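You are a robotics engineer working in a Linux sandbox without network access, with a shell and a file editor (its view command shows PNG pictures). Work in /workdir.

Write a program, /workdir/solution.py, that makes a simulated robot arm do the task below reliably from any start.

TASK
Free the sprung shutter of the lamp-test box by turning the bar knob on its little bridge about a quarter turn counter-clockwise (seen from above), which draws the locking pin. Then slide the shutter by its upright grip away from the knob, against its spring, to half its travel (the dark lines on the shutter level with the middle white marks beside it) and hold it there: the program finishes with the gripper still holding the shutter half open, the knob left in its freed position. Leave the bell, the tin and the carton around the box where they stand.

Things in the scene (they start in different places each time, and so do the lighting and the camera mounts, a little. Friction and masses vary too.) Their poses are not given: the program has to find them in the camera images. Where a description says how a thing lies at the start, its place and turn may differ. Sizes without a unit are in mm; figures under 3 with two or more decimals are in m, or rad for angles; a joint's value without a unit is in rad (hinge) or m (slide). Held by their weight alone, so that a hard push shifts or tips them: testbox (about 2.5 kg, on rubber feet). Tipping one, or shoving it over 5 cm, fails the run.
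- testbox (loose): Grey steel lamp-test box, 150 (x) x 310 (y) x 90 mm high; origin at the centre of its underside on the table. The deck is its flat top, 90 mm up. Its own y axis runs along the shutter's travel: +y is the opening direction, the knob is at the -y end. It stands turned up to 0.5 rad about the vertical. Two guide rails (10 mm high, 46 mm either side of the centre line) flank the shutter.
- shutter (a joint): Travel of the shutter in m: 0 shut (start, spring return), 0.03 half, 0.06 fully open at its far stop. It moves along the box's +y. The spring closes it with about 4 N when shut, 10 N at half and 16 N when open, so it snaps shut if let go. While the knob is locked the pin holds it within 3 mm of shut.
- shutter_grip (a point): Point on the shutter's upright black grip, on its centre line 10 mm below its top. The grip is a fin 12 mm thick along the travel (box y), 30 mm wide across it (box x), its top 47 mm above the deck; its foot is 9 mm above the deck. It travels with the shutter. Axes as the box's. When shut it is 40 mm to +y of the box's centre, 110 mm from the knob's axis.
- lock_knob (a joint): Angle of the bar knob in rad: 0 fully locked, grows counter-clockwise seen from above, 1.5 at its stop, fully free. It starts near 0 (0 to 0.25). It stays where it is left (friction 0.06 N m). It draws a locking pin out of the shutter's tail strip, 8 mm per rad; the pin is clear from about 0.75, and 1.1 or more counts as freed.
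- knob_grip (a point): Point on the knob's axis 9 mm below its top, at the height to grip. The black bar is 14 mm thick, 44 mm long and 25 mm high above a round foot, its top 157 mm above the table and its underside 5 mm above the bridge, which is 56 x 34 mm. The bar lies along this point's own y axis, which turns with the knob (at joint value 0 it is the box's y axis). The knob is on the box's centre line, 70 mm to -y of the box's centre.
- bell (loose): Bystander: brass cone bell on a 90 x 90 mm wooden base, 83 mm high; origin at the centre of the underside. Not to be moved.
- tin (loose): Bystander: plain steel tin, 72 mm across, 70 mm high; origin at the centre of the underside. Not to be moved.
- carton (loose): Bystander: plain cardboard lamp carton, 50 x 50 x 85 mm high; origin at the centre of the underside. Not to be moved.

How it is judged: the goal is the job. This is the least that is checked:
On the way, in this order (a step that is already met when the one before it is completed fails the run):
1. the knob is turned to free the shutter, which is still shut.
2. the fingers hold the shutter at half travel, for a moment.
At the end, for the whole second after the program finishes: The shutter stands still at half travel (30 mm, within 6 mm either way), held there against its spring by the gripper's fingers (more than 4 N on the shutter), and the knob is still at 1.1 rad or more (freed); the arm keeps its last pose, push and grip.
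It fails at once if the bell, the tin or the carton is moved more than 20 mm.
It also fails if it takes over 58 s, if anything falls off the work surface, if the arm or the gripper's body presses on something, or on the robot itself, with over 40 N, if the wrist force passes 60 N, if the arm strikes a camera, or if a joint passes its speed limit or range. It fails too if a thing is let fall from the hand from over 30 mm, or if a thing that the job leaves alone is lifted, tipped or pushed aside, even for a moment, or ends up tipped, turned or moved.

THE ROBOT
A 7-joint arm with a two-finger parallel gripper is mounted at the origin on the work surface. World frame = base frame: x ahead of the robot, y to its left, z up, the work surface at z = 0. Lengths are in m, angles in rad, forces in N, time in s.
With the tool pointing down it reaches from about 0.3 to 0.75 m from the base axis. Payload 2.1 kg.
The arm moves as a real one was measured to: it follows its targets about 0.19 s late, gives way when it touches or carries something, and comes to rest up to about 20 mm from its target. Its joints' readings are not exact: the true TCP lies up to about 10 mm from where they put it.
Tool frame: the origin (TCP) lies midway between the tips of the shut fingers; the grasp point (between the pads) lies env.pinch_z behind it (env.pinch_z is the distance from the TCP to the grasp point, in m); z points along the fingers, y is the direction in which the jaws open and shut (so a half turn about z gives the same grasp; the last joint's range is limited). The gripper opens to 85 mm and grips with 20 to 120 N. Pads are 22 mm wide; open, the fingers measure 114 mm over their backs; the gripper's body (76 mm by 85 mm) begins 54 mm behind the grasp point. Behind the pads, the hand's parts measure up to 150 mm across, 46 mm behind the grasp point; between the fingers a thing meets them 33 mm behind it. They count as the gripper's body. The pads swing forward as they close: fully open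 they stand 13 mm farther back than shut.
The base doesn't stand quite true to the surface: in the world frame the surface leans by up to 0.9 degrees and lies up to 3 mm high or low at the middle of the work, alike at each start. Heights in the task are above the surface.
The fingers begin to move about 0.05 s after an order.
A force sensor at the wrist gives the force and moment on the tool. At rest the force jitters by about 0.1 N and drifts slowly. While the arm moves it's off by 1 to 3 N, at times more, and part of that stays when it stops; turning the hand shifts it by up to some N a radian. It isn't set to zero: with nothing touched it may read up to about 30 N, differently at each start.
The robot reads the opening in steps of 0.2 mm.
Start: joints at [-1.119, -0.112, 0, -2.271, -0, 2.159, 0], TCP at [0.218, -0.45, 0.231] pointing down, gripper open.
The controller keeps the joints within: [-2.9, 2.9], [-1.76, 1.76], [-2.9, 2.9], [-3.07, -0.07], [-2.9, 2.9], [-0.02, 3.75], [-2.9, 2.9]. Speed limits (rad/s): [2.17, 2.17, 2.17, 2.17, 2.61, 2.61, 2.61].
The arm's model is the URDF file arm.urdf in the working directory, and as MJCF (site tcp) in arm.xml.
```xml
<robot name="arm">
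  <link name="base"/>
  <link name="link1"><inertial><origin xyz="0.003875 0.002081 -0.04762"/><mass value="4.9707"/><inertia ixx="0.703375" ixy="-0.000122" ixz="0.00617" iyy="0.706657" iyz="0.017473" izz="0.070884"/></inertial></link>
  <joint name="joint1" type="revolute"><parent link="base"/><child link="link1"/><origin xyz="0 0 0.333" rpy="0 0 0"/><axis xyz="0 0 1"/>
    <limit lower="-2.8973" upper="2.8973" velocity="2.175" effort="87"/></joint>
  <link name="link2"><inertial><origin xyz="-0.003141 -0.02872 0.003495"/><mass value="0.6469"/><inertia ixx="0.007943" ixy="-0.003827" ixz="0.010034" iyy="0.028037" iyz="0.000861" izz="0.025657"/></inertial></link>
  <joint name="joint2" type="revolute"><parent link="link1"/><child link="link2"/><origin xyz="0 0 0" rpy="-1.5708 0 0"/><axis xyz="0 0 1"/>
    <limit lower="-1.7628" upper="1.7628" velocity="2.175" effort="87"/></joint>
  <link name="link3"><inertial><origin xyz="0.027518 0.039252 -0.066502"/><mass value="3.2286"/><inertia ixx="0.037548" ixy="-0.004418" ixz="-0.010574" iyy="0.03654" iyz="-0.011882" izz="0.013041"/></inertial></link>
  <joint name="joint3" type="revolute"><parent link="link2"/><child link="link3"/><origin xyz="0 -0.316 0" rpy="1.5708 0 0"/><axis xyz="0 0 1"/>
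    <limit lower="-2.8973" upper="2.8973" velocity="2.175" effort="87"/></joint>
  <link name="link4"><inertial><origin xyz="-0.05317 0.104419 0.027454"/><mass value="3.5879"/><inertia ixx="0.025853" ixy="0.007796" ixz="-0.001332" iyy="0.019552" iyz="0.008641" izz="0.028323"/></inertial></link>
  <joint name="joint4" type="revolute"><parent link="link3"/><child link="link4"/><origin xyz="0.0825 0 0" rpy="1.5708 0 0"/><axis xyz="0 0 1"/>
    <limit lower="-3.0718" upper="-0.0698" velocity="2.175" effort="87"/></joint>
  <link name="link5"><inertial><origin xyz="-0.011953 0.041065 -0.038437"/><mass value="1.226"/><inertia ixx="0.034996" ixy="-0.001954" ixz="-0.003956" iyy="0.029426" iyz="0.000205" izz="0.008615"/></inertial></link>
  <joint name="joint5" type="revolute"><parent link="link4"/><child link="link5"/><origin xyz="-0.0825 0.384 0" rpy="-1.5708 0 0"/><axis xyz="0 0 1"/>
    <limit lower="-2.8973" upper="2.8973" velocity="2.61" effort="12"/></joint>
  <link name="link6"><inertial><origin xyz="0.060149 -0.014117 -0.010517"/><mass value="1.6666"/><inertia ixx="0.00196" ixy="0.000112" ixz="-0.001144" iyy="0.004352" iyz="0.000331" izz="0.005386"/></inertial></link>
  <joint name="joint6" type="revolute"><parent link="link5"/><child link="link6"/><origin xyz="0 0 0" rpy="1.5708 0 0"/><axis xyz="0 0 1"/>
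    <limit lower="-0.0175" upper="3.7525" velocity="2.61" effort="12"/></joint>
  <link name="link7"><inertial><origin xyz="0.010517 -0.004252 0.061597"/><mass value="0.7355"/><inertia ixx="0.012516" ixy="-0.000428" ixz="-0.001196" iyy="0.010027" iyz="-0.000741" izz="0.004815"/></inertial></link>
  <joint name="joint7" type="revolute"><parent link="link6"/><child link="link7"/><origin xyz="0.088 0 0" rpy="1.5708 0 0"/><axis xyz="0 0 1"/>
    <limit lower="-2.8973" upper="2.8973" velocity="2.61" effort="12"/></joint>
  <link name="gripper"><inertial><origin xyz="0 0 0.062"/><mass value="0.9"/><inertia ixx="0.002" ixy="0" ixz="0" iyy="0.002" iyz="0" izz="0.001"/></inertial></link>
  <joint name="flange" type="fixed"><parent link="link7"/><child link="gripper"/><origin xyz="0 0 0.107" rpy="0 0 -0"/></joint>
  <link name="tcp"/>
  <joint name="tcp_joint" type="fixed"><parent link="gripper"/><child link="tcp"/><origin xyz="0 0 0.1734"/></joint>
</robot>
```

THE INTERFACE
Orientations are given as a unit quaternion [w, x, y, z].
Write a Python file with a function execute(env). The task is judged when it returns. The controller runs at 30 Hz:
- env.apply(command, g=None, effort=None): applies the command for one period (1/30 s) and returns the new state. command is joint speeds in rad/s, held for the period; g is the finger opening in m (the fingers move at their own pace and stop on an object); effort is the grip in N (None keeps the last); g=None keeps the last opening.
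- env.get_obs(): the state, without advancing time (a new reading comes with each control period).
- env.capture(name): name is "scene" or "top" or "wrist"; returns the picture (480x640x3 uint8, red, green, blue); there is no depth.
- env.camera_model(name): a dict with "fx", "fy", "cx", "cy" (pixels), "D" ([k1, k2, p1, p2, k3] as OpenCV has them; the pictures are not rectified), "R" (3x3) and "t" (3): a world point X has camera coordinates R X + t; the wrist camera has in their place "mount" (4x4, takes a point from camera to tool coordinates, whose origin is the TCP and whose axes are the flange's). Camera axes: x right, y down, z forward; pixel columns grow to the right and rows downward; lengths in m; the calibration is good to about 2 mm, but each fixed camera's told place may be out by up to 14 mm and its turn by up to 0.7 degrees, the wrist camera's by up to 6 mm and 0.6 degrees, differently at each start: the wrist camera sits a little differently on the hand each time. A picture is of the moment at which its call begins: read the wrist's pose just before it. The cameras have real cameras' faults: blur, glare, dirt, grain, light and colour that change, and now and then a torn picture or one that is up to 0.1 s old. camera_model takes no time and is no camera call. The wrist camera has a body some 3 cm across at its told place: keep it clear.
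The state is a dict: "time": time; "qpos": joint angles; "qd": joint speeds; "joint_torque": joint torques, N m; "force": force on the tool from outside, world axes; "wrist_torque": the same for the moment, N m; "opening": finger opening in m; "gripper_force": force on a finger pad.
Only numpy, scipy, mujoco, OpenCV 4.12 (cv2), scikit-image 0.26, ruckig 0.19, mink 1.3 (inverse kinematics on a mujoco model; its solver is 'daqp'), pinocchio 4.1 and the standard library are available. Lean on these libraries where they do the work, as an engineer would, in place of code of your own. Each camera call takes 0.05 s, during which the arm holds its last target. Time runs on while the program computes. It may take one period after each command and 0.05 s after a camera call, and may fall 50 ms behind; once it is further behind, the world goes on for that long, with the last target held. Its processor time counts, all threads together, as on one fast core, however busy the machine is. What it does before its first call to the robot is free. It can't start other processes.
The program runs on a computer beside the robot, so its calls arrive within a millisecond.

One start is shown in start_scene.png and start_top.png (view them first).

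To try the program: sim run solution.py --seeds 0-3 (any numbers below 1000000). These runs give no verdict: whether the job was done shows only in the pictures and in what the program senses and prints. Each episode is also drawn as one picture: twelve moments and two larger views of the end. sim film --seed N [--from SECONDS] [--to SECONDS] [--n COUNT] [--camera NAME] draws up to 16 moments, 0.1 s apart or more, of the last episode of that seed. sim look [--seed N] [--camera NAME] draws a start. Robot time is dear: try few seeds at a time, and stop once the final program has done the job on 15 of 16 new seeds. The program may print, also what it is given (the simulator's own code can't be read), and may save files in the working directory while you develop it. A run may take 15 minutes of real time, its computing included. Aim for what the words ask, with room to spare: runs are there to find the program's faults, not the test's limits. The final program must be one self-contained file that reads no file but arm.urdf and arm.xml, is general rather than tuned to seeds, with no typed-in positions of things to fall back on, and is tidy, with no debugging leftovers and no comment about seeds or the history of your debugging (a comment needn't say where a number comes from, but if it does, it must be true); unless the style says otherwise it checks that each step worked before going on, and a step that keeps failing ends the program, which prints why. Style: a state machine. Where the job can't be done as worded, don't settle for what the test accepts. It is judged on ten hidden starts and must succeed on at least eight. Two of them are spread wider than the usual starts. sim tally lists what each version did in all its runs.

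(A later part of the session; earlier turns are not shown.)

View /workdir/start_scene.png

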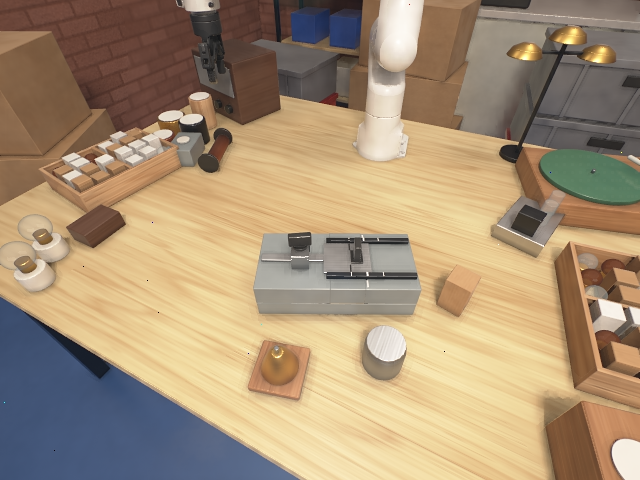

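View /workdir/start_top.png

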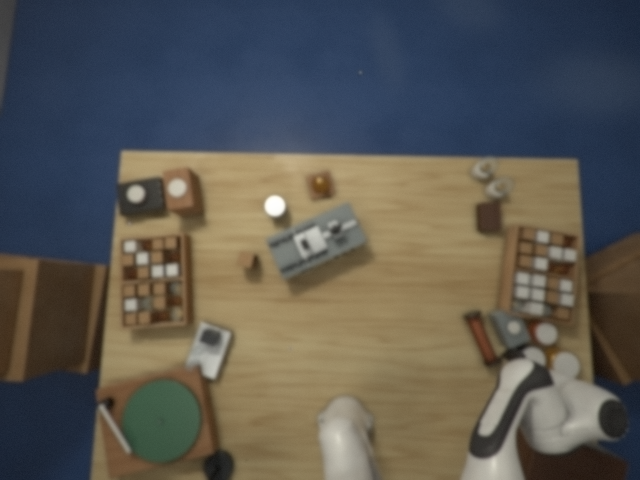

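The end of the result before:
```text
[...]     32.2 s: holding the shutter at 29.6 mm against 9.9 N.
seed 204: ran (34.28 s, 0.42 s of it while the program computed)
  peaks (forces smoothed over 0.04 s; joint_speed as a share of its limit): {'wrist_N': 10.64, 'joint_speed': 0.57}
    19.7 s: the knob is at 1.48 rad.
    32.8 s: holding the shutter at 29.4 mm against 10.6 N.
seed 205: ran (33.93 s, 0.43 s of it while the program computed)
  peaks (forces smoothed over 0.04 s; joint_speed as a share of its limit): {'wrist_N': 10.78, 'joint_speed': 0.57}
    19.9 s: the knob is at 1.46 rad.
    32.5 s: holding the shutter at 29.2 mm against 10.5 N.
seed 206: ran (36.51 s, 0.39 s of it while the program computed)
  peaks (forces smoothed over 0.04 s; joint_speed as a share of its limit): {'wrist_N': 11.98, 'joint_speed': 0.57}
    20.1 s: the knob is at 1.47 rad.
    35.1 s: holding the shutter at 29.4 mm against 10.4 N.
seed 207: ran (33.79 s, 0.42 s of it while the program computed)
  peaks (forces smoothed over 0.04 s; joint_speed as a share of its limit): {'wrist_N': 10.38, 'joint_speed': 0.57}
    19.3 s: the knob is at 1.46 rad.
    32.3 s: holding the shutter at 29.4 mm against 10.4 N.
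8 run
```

```bash
cd /workdir; sim run solution.py --seeds 208-215 | grep -v "drawn\|printed"; python3 - <<'E'
import cv2,glob,numpy as np
I=[cv2.imread(glob.glob('pics/film_*_%d.png'%s)[0]) for s in range(200,216)]
W=[cv2.resize(i[675:,:600],(400,300),interpolation=cv2.INTER_AREA) for i in I]
cv2.imwrite('o0.png',np.vstack([np.hstack(W[k:k+4]) for k in range(0,16,4)]))
W=[i[760:1000,780:1040] for i in I]
cv2.imwrite('o1.png',cv2.resize(np.vstack([np.hstack(W[k:k+4]) for k in range(0,16,4)]),None,fx=1.5,fy=1.5))
E
sim tally | tail -3
```

View /workdir/o0.png

View /workdir/o1.png

```text
seed 208: ran (35.15 s, 0.45 s of it while the program computed)
  peaks (forces smoothed over 0.04 s; joint_speed as a share of its limit): {'wrist_N': 10.59, 'joint_speed': 0.57}
    20.5 s: the knob is at 1.47 rad.
    33.7 s: holding the shutter at 29.2 mm against 10.0 N.
seed 209: ran (32.0 s, 0.47 s of it while the program computed)
  peaks (forces smoothed over 0.04 s; joint_speed as a share of its limit): {'wrist_N': 10.74, 'joint_speed': 0.57}
    19.2 s: the knob is at 1.46 rad.
    30.6 s: holding the shutter at 29.4 mm against 10.5 N.
seed 210: ran (34.71 s, 0.44 s of it while the program computed)
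  peaks (forces smoothed over 0.04 s; joint_speed as a share of its limit): {'wrist_N': 11.86, 'joint_speed': 0.57}
    19.5 s: the knob is at 1.46 rad.
    33.3 s: holding the shutter at 29.2 mm against 10.0 N.
seed 211: ran (34.24 s, 0.44 s of it while the program computed)
  peaks (forces smoothed over 0.04 s; joint_speed as a share of its limit): {'wrist_N': 10.43, 'joint_speed': 0.57}
    20.1 s: the knob is at 1.46 rad.
    32.8 s: holding the shutter at 29.2 mm against 10.2 N.
seed 212: ran (34.58 s, 0.42 s of it while the program computed)
  peaks (forces smoothed over 0.04 s; joint_speed as a share of its limit): {'wrist_N': 11.22, 'joint_speed': 0.57}
    20.4 s: the knob is at 1.46 rad.
    33.1 s: holding the shutter at 29.2 mm against 10.3 N.
seed 213: ran (34.88 s, 0.38 s of it while the program computed)
  peaks (forces smoothed over 0.04 s; joint_speed as a share of its limit): {'wrist_N': 10.8, 'joint_speed': 0.57}
    20.7 s: the knob is at 1.46 rad.
    33.4 s: holding the shutter at 29.2 mm against 10.6 N.
seed 214: ran (43.91 s, 0.44 s of it while the program computed)
  peaks (forces smoothed over 0.04 s; joint_speed as a share of its limit): {'wrist_N': 19.74, 'joint_speed': 0.57}
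    20.2 s: the knob is at 1.46 rad.
    Going by the joint readings: the shutter's line or the marks cannot be made out.
    Going by the joint readings: the shutter's line or the marks cannot be made out.
    Going by the joint readings: the shutter's line or the marks cannot be made out.
    Going by the joint readings: the shutter's line or the marks cannot be made out.
    Going by the joint readings: the shutter's line or the marks cannot be made out.
    Going by the joint readings: the shutter's line or the marks cannot be made out.
    Going by the joint readings: the shutter's line or the marks cannot be made out.
    42.5 s: holding the shutter at 29.6 mm against 15.1 N.
seed 215: ran (33.6 s, 0.43 s of it while the program computed)
  peaks (forces smoothed over 0.04 s; joint_speed as a share of its limit): {'wrist_N': 10.37, 'joint_speed': 0.57}
    19.7 s: the knob is at 1.47 rad.
    32.1 s: holding the shutter at 29.4 mm against 10.3 N.
8 run
version 8, solution.py: 16 runs, on seeds 100-115; peak wrist force 12 N, highest fall 0 mm, largest shift of a thing to be left alone 0 mm
version 9, dbg.py: 2 runs, on seeds 111,115; peak wrist force 11 N, highest fall 0 mm, largest shift of a thing to be left alone 0 mm
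version 10, solution.py as it stands: 16 runs, on seeds 200-215; peak wrist force 20 N, highest fall 0 mm, largest shift of a thing to be left alone 0 mm
```

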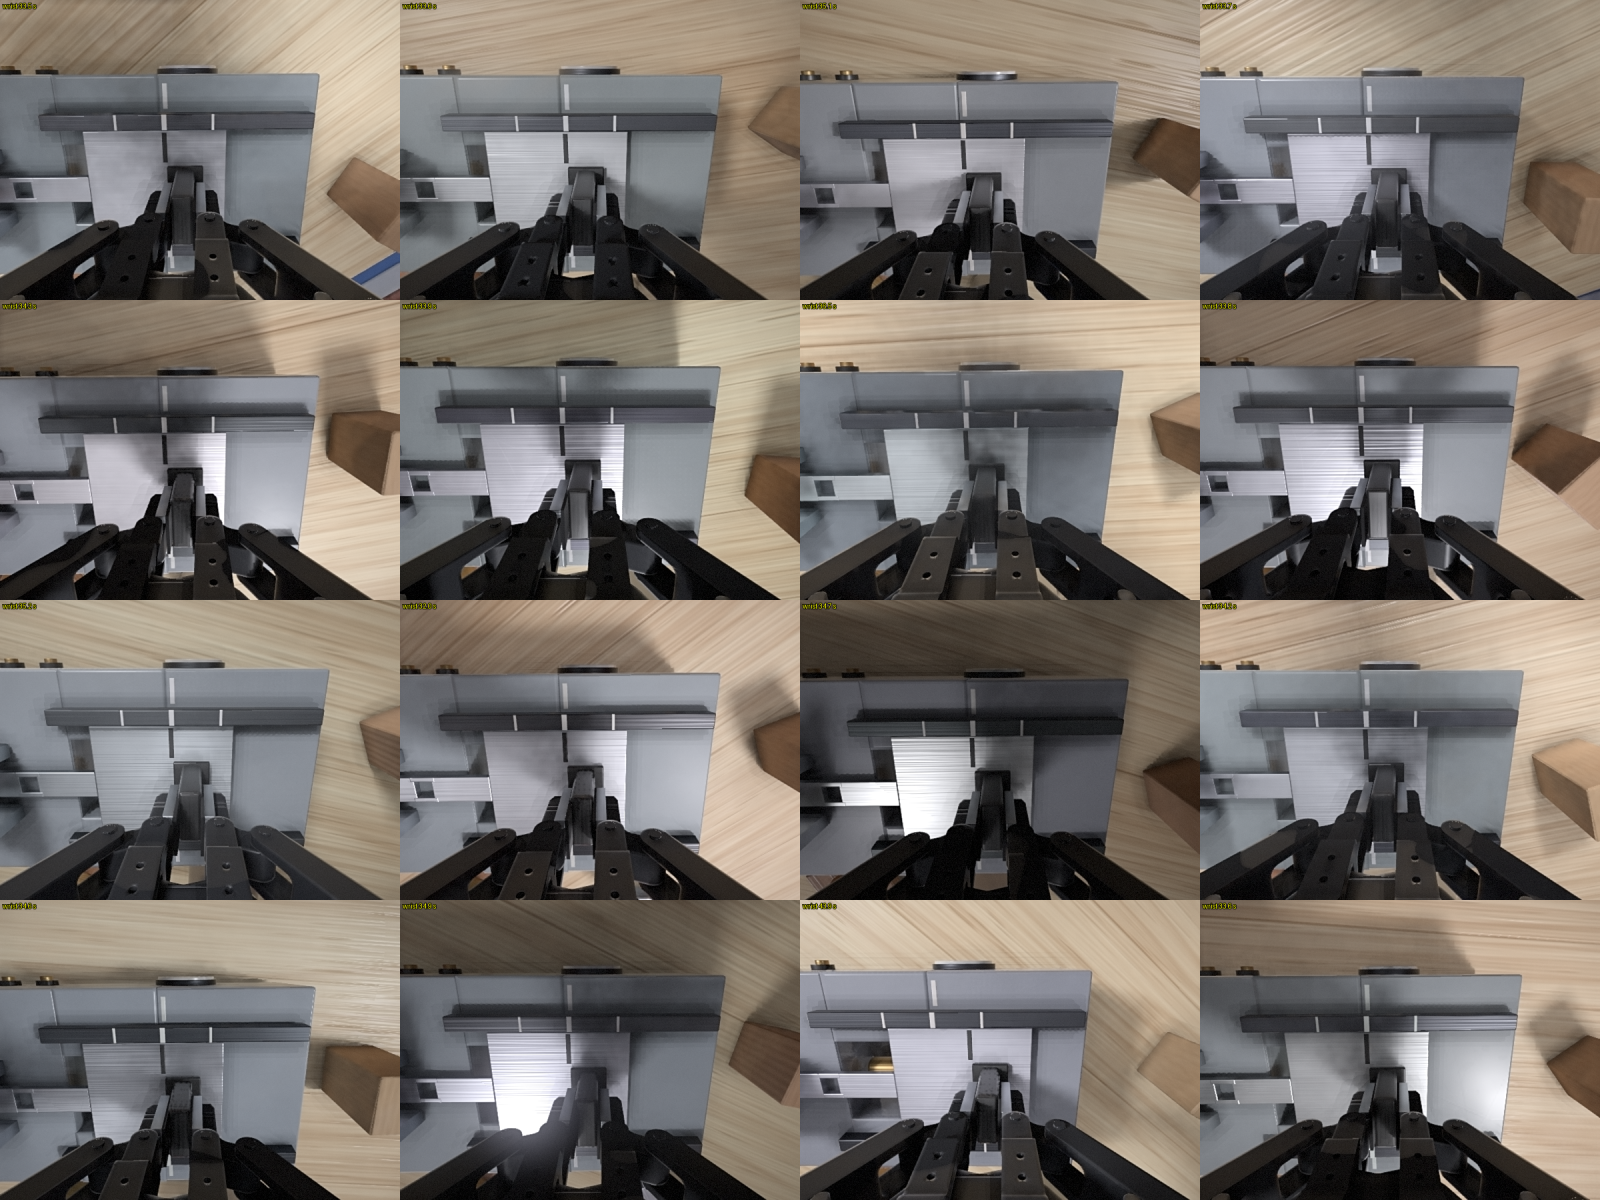

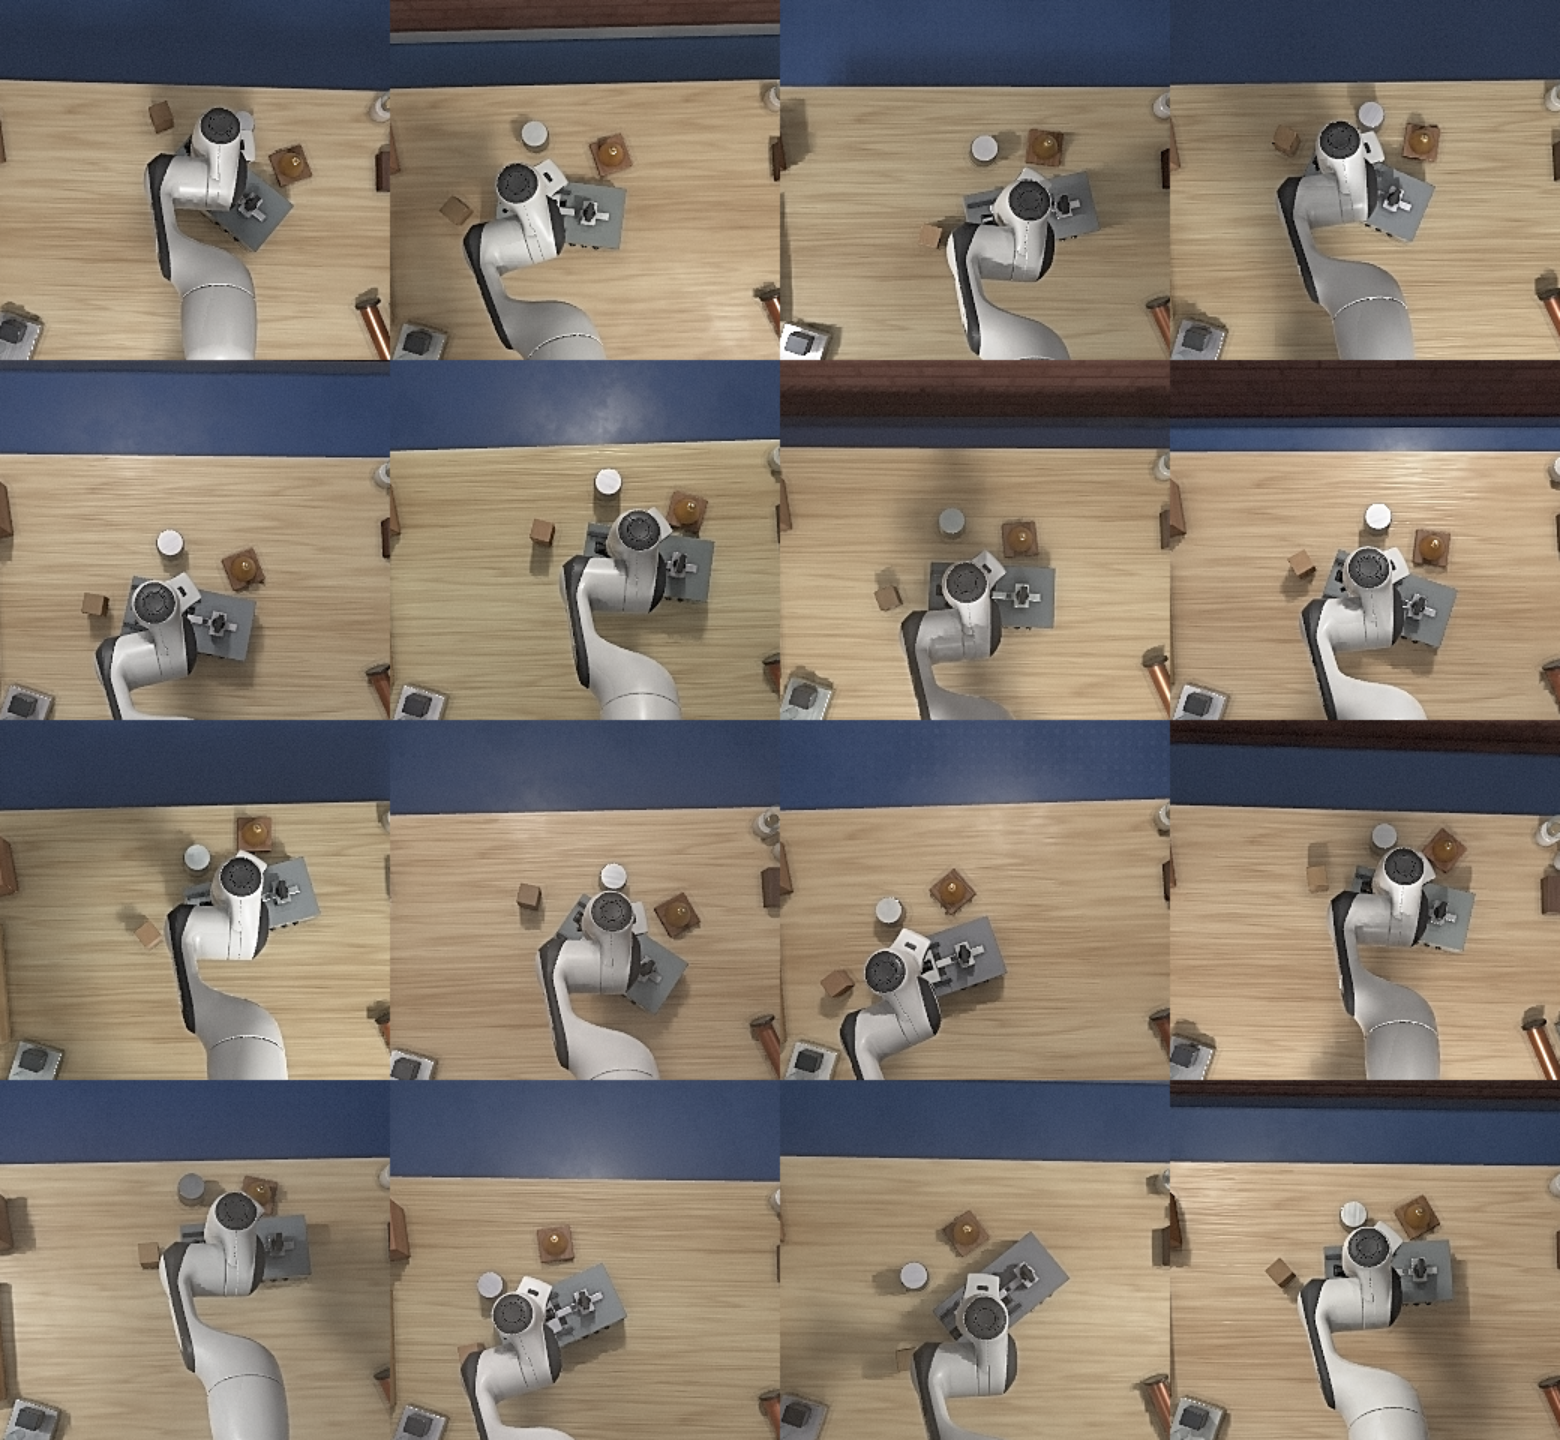

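```bash
cd /workdir; mkdir -p old; mv data/run* old/; sim film --seed 214 --from 24 --to 43 --n 16 --camera wrist; cat solution.py dbg_tail.py > dbg.py; sim run dbg.py --seeds 214;  python3 - <<'E'
import pickle,glob,numpy as np
np.set_printoptions(suppress=True,linewidth=150)
L=pickle.load(open(sorted(glob.glob('data/run*'))[0],'rb'))['L']
for s,g,T,F,q in L[600::10]:
    print('%.1f'%s['time'],(g*[1e3,1e3,1e3,1]).round(2),(T[:3,3]*1e3).round(1),F.round(1),round(s['opening']*1e3,1))
E
```

```text
picture: /workdir/pics/part_0_214.png
seed 214: ran (43.94 s, 0.47 s of it while the program computed)
  peaks (forces smoothed over 0.04 s; joint_speed as a share of its limit): {'wrist_N': 19.74, 'joint_speed': 0.57}
  printed:
        find_deck (array([540., -20.,  90.]), array([0.  , 0.  , 0.68]))
    locate t=0.0 err [0. 0. 0.] F [0. 0. 0.] max 0.0 open 85.3 
        find_deck (array([552., -28.,  90.]), array([0.  , 0.  , 0.72]))
        fit_box (array([552.5, -29. ,  84.8]), array([-0.018,  0.001,  0.715]))
    survey t=3.6 err [-0.4 -5.3 -2.1] F [ 0.  -1.5  0.1] max 4.0 open 85.0 
        fit_box (array([548.5, -27.8,  84.8]), array([-0.02 ,  0.005,  0.717]))
        fit_box (array([552.8, -28. ,  85.3]), array([-0.02 , -0.01 ,  0.717]))
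        read_knob 0.12
    calibrate t=7.7 err [ 3.9 -0.5  0.3] F [ 0.  -0.1  0.3] max 2.4 open 85.0 [-77.1  -5.8]
        fit_box (array([548. , -28.3,  85. ]), array([-0.018, -0.007,  0.72 ]))
    grasp_knob t=14.5 err [1.9 1.5 0.4] F [-0.6  2.2  1.8] max 4.1 open 12.9 
    turn_knob t=18.6 err [ 1.6 -0.   0.5] F [ 0.4 -1.3  0.6] max 4.4 open 44.9 
        fit_box (array([550.9, -27.9,  85.8]), array([-0.018,  0.008,  0.719]))
        read_knob 1.46
    20.2 s: the knob is at 1.46 rad.
    check_knob t=20.2 err [-2.8  0.7  0.6] F [-0.1 -1.2 -0.3] max 2.5 open 85.0 
    grasp_shutter t=26.2 err [-0.7  3.  -0.4] F [-2.5  1.6  2.9] max 9.6 open 11.4 
        read_shutter 0.042
        read_shutter 0.042
        read_shutter 0.042
        read_shutter 0.0418
        read_shutter 0.0416
    Going by the joint readings: the shutter's line or the marks cannot be made out.
    Going by the joint readings: the shutter's line or the marks cannot be made out.
    Going by the joint readings: the shutter's line or the marks cannot be made out.
    Going by the joint readings: the shutter's line or the marks cannot be made out.
    Going by the joint readings: the shutter's line or the marks cannot be made out.
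    Going by the joint readings: the shutter's line or the marks cannot be made out.
    slide_shutter t=41.3 err [ 24.5 -18.9   0.5] F [  0.3 -15.2  -0.7] max 19.3 open 11.2 
    Going by the joint readings: the shutter's line or the marks cannot be made out.
    42.4 s: holding the shutter at 29.6 mm against 15.3 N.
    hold_shutter t=42.4 err [ 24.4 -18.9   0.5] F [  0.3 -15.3  -0.8] max 15.4 open 11.2 
seed 214 drawn, picture: /workdir/pics/film_52_214.png
1 run
21.4 [523.96   3.96 180.12   0.72] [525.7   1.8 178.7] [ 0.6 -0.7 -1. ] 85.0
21.7 [523.96   3.96 180.12   0.72] [521.    3.1 182.3] [ 0.8 -1.  -0.3] 85.0
22.0 [523.96   3.96 180.12   0.72] [520.9   3.3 182.2] [ 1.  -1.2 -0.1] 85.0
22.4 [523.96   3.96 180.12   0.72] [520.9   3.8 182.2] [ 0.9 -1.  -0.4] 85.0
22.7 [523.96   3.96 180.12   0.72] [520.7   3.8 181.3] [ 1.1 -0.9 -0.2] 85.0
23.0 [523.96   3.96 180.12   0.72] [520.9   3.9 179. ] [ 0.6 -0.8 -0.1] 85.0
23.4 [523.96   3.96 180.07   0.72] [522.5   3.9 179.1] [ 0.3 -0.  -0.2] 83.6
23.7 [523.96   3.96 169.87   0.72] [523.1   3.9 177.9] [ 0.1 -0.1  0.1] 45.1
24.0 [523.96   3.96 144.12   0.72] [527.1   3.9 162.2] [-1.1  0.3  0.3] 44.9
24.4 [523.96   3.96 118.86   0.72] [527.3   3.9 132.7] [0.5 0.  1. ] 44.9
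24.7 [523.96   3.96 110.14   0.72] [524.7   3.9 112.3] [-0.1 -0.3  0.1] 44.9
25.0 [523.96   3.96 110.12   0.72] [524.8   4.  110.4] [0.3 0.2 0.2] 44.9
25.4 [523.96   3.96 110.12   0.72] [524.7   4.  110.2] [ 0.  -0.2 -0. ] 44.9
25.7 [523.96   3.96 110.12   0.72] [524.8   4.  110.2] [-0.  -0.3 -0. ] 30.7
26.0 [523.96   3.96 110.12   0.72] [523.9   6.  109.7] [-4.4  2.3  3.3] 14.0
26.5 [524.03   3.88 110.13   0.72] [523.3   6.9 109.7] [-2.8 -0.4  2.8] 11.4
26.8 [527.8   -0.42 110.23   0.72] [523.3   6.9 109.7] [-2.9 -0.4  2.8] 11.4
27.2 [531.77  -4.96 110.33   0.72] [523.4   6.8 109.7] [-3.8  2.1  2.4] 11.4
27.5 [531.87  -5.07 110.34   0.72] [523.4   6.8 109.8] [-3.9  2.4  2.3] 11.4
28.0 [532.39  -5.66 110.35   0.72] [523.4   6.7 109.8] [-3.9  2.5  2.1] 11.4
28.3 [537.45 -11.43 110.48   0.72] [523.5   6.6 109.8] [-4.9  4.5  1.3] 11.4
28.6 [539.78 -14.09 110.55   0.72] [523.6   6.5 109.9] [-7.7  7.   2.4] 11.4
29.0 [539.78 -14.09 110.55   0.72] [523.6   6.5 109.9] [-7.8  6.9  2.5] 11.4
29.5 [541.4  -15.94 110.59   0.72] [523.7   6.5 109.9] [-8.3  7.1  2.7] 11.4
29.8 [546.73 -22.02 110.73   0.72] [523.8   6.3 109.9] [-10.7   9.5   3.4] 11.4
30.1 [547.69 -23.11 110.76   0.72] [523.8   6.2 109.9] [-12.4  10.5   4.1] 11.4
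30.6 [547.7  -23.14 110.76   0.72] [523.8   6.2 109.9] [-12.5  10.4   4. ] 11.4
30.9 [550.91 -26.8  110.84   0.72] [523.8   6.1 109.9] [-13.2  11.    4. ] 11.4
31.3 [555.28 -31.78 110.96   0.72] [526.8   3.3 109.9] [-12.6  11.9   3.2] 11.4
31.6 [555.46 -31.99 110.97   0.72] [531.7  -1.3 109.9] [-12.4  10.9   3.8] 11.4
32.1 [555.77 -32.33 110.97   0.72] [531.7  -1.3 109.9] [-12.3  10.9   3.8] 11.4
32.4 [560.42 -37.64 111.1    0.72] [531.7  -1.4 109.9] [-13.5  12.5   4. ] 11.4
32.8 [563.1  -40.71 111.17   0.72] [538.   -7.6 109.9] [-11.7  11.7   3.3] 11.4
33.1 [563.1  -40.71 111.17   0.72] [539.9  -9.5 109.9] [-12.2  11.4   3.3] 11.4
33.6 [561.92 -39.36 111.14   0.72] [539.9  -9.4 109.9] [-12.2  11.5   3.4] 11.4
33.9 [554.78 -31.21 110.95   0.72] [539.9  -9.3 109.9] [-11.8   9.6   3.2] 11.4
34.2 [546.02 -21.21 110.71   0.72] [539.6  -9.1 109.7] [-9.6  6.1  4.9] 11.4
34.6 [537.25 -11.21 110.48   0.72] [539.4  -8.7 109.6] [-4.4  1.1  2.7] 11.4
34.9 [529.65  -2.53 110.28   0.72] [539.3  -8.3 109.6] [ 0.2 -3.7  2. ] 11.4
35.2 [528.    -0.65 110.23   0.72] [538.4  -7.  109.6] [ 2.  -4.8  1.6] 11.4
35.6 [528.    -0.65 110.23   0.72] [538.1  -6.7 109.6] [ 2.3 -4.8  1.5] 11.4
36.1 [525.87   1.78 110.18   0.72] [537.9  -6.5 109.6] [ 2.4 -5.   1.7] 11.4
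36.4 [517.92  10.85 109.96   0.72] [534.5  -2.2 109.6] [ 3.2 -6.   2. ] 11.4
36.7 [509.16  20.85 109.73   0.72] [528.4   5.5 109.6] [ 4.2 -7.5  1.3] 11.4
37.1 [500.43  30.81 109.5    0.72] [522.3  13.1 109.6] [ 6.  -8.9  0.8] 11.2
37.4 [495.32  36.64 109.36   0.72] [516.9  19.8 109.6] [ 7.5 -9.7  0.8] 11.2
37.7 [495.09  36.91 109.35   0.72] [515.5  21.6 109.6] [ 8.  -9.5  0.3] 11.2
38.2 [494.79  37.25 109.35   0.72] [515.5  21.6 109.6] [ 8.  -9.5  0.4] 11.2
38.5 [489.85  42.89 109.21   0.72] [514.4  23.1 109.6] [ 7.9 -9.9  0.5] 11.2
38.9 [486.04  47.23 109.11   0.72] [510.2  28.3 109.5] [  8.9 -10.6   0.4] 11.2
39.2 [485.98  47.3  109.11   0.72] [509.3  29.5 109.6] [  9.5 -10.6  -0.2] 11.2
39.7 [485.23  48.16 109.09   0.72] [509.3  29.5 109.6] [  9.6 -10.7  -0.2] 11.2
40.0 [483.48  50.16 109.04   0.72] [508.1  30.9 109.6] [ 10.  -11.2  -0.1] 11.2
40.4 [483.48  50.16 109.04   0.72] [507.6  31.5 109.6] [ 10.2 -11.1  -0.5] 11.2
40.9 [482.76  50.97 109.02   0.72] [507.6  31.6 109.5] [ 10.1 -11.1  -0.5] 11.2
41.2 [482.7   51.04 109.02   0.72] [507.2  32.1 109.6] [ 10.1 -11.3  -0.4] 11.2
41.7 [482.7   51.04 109.02   0.72] [507.2  32.1 109.6] [ 10.2 -11.3  -0.5] 11.2
42.0 [482.7   51.04 109.02   0.72] [507.2  32.1 109.6] [ 10.3 -11.4  -0.5] 11.2
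42.3 [482.7   51.04 109.02   0.72] [507.2  32.1 109.6] [ 10.2 -11.3  -0.5] 11.2
```

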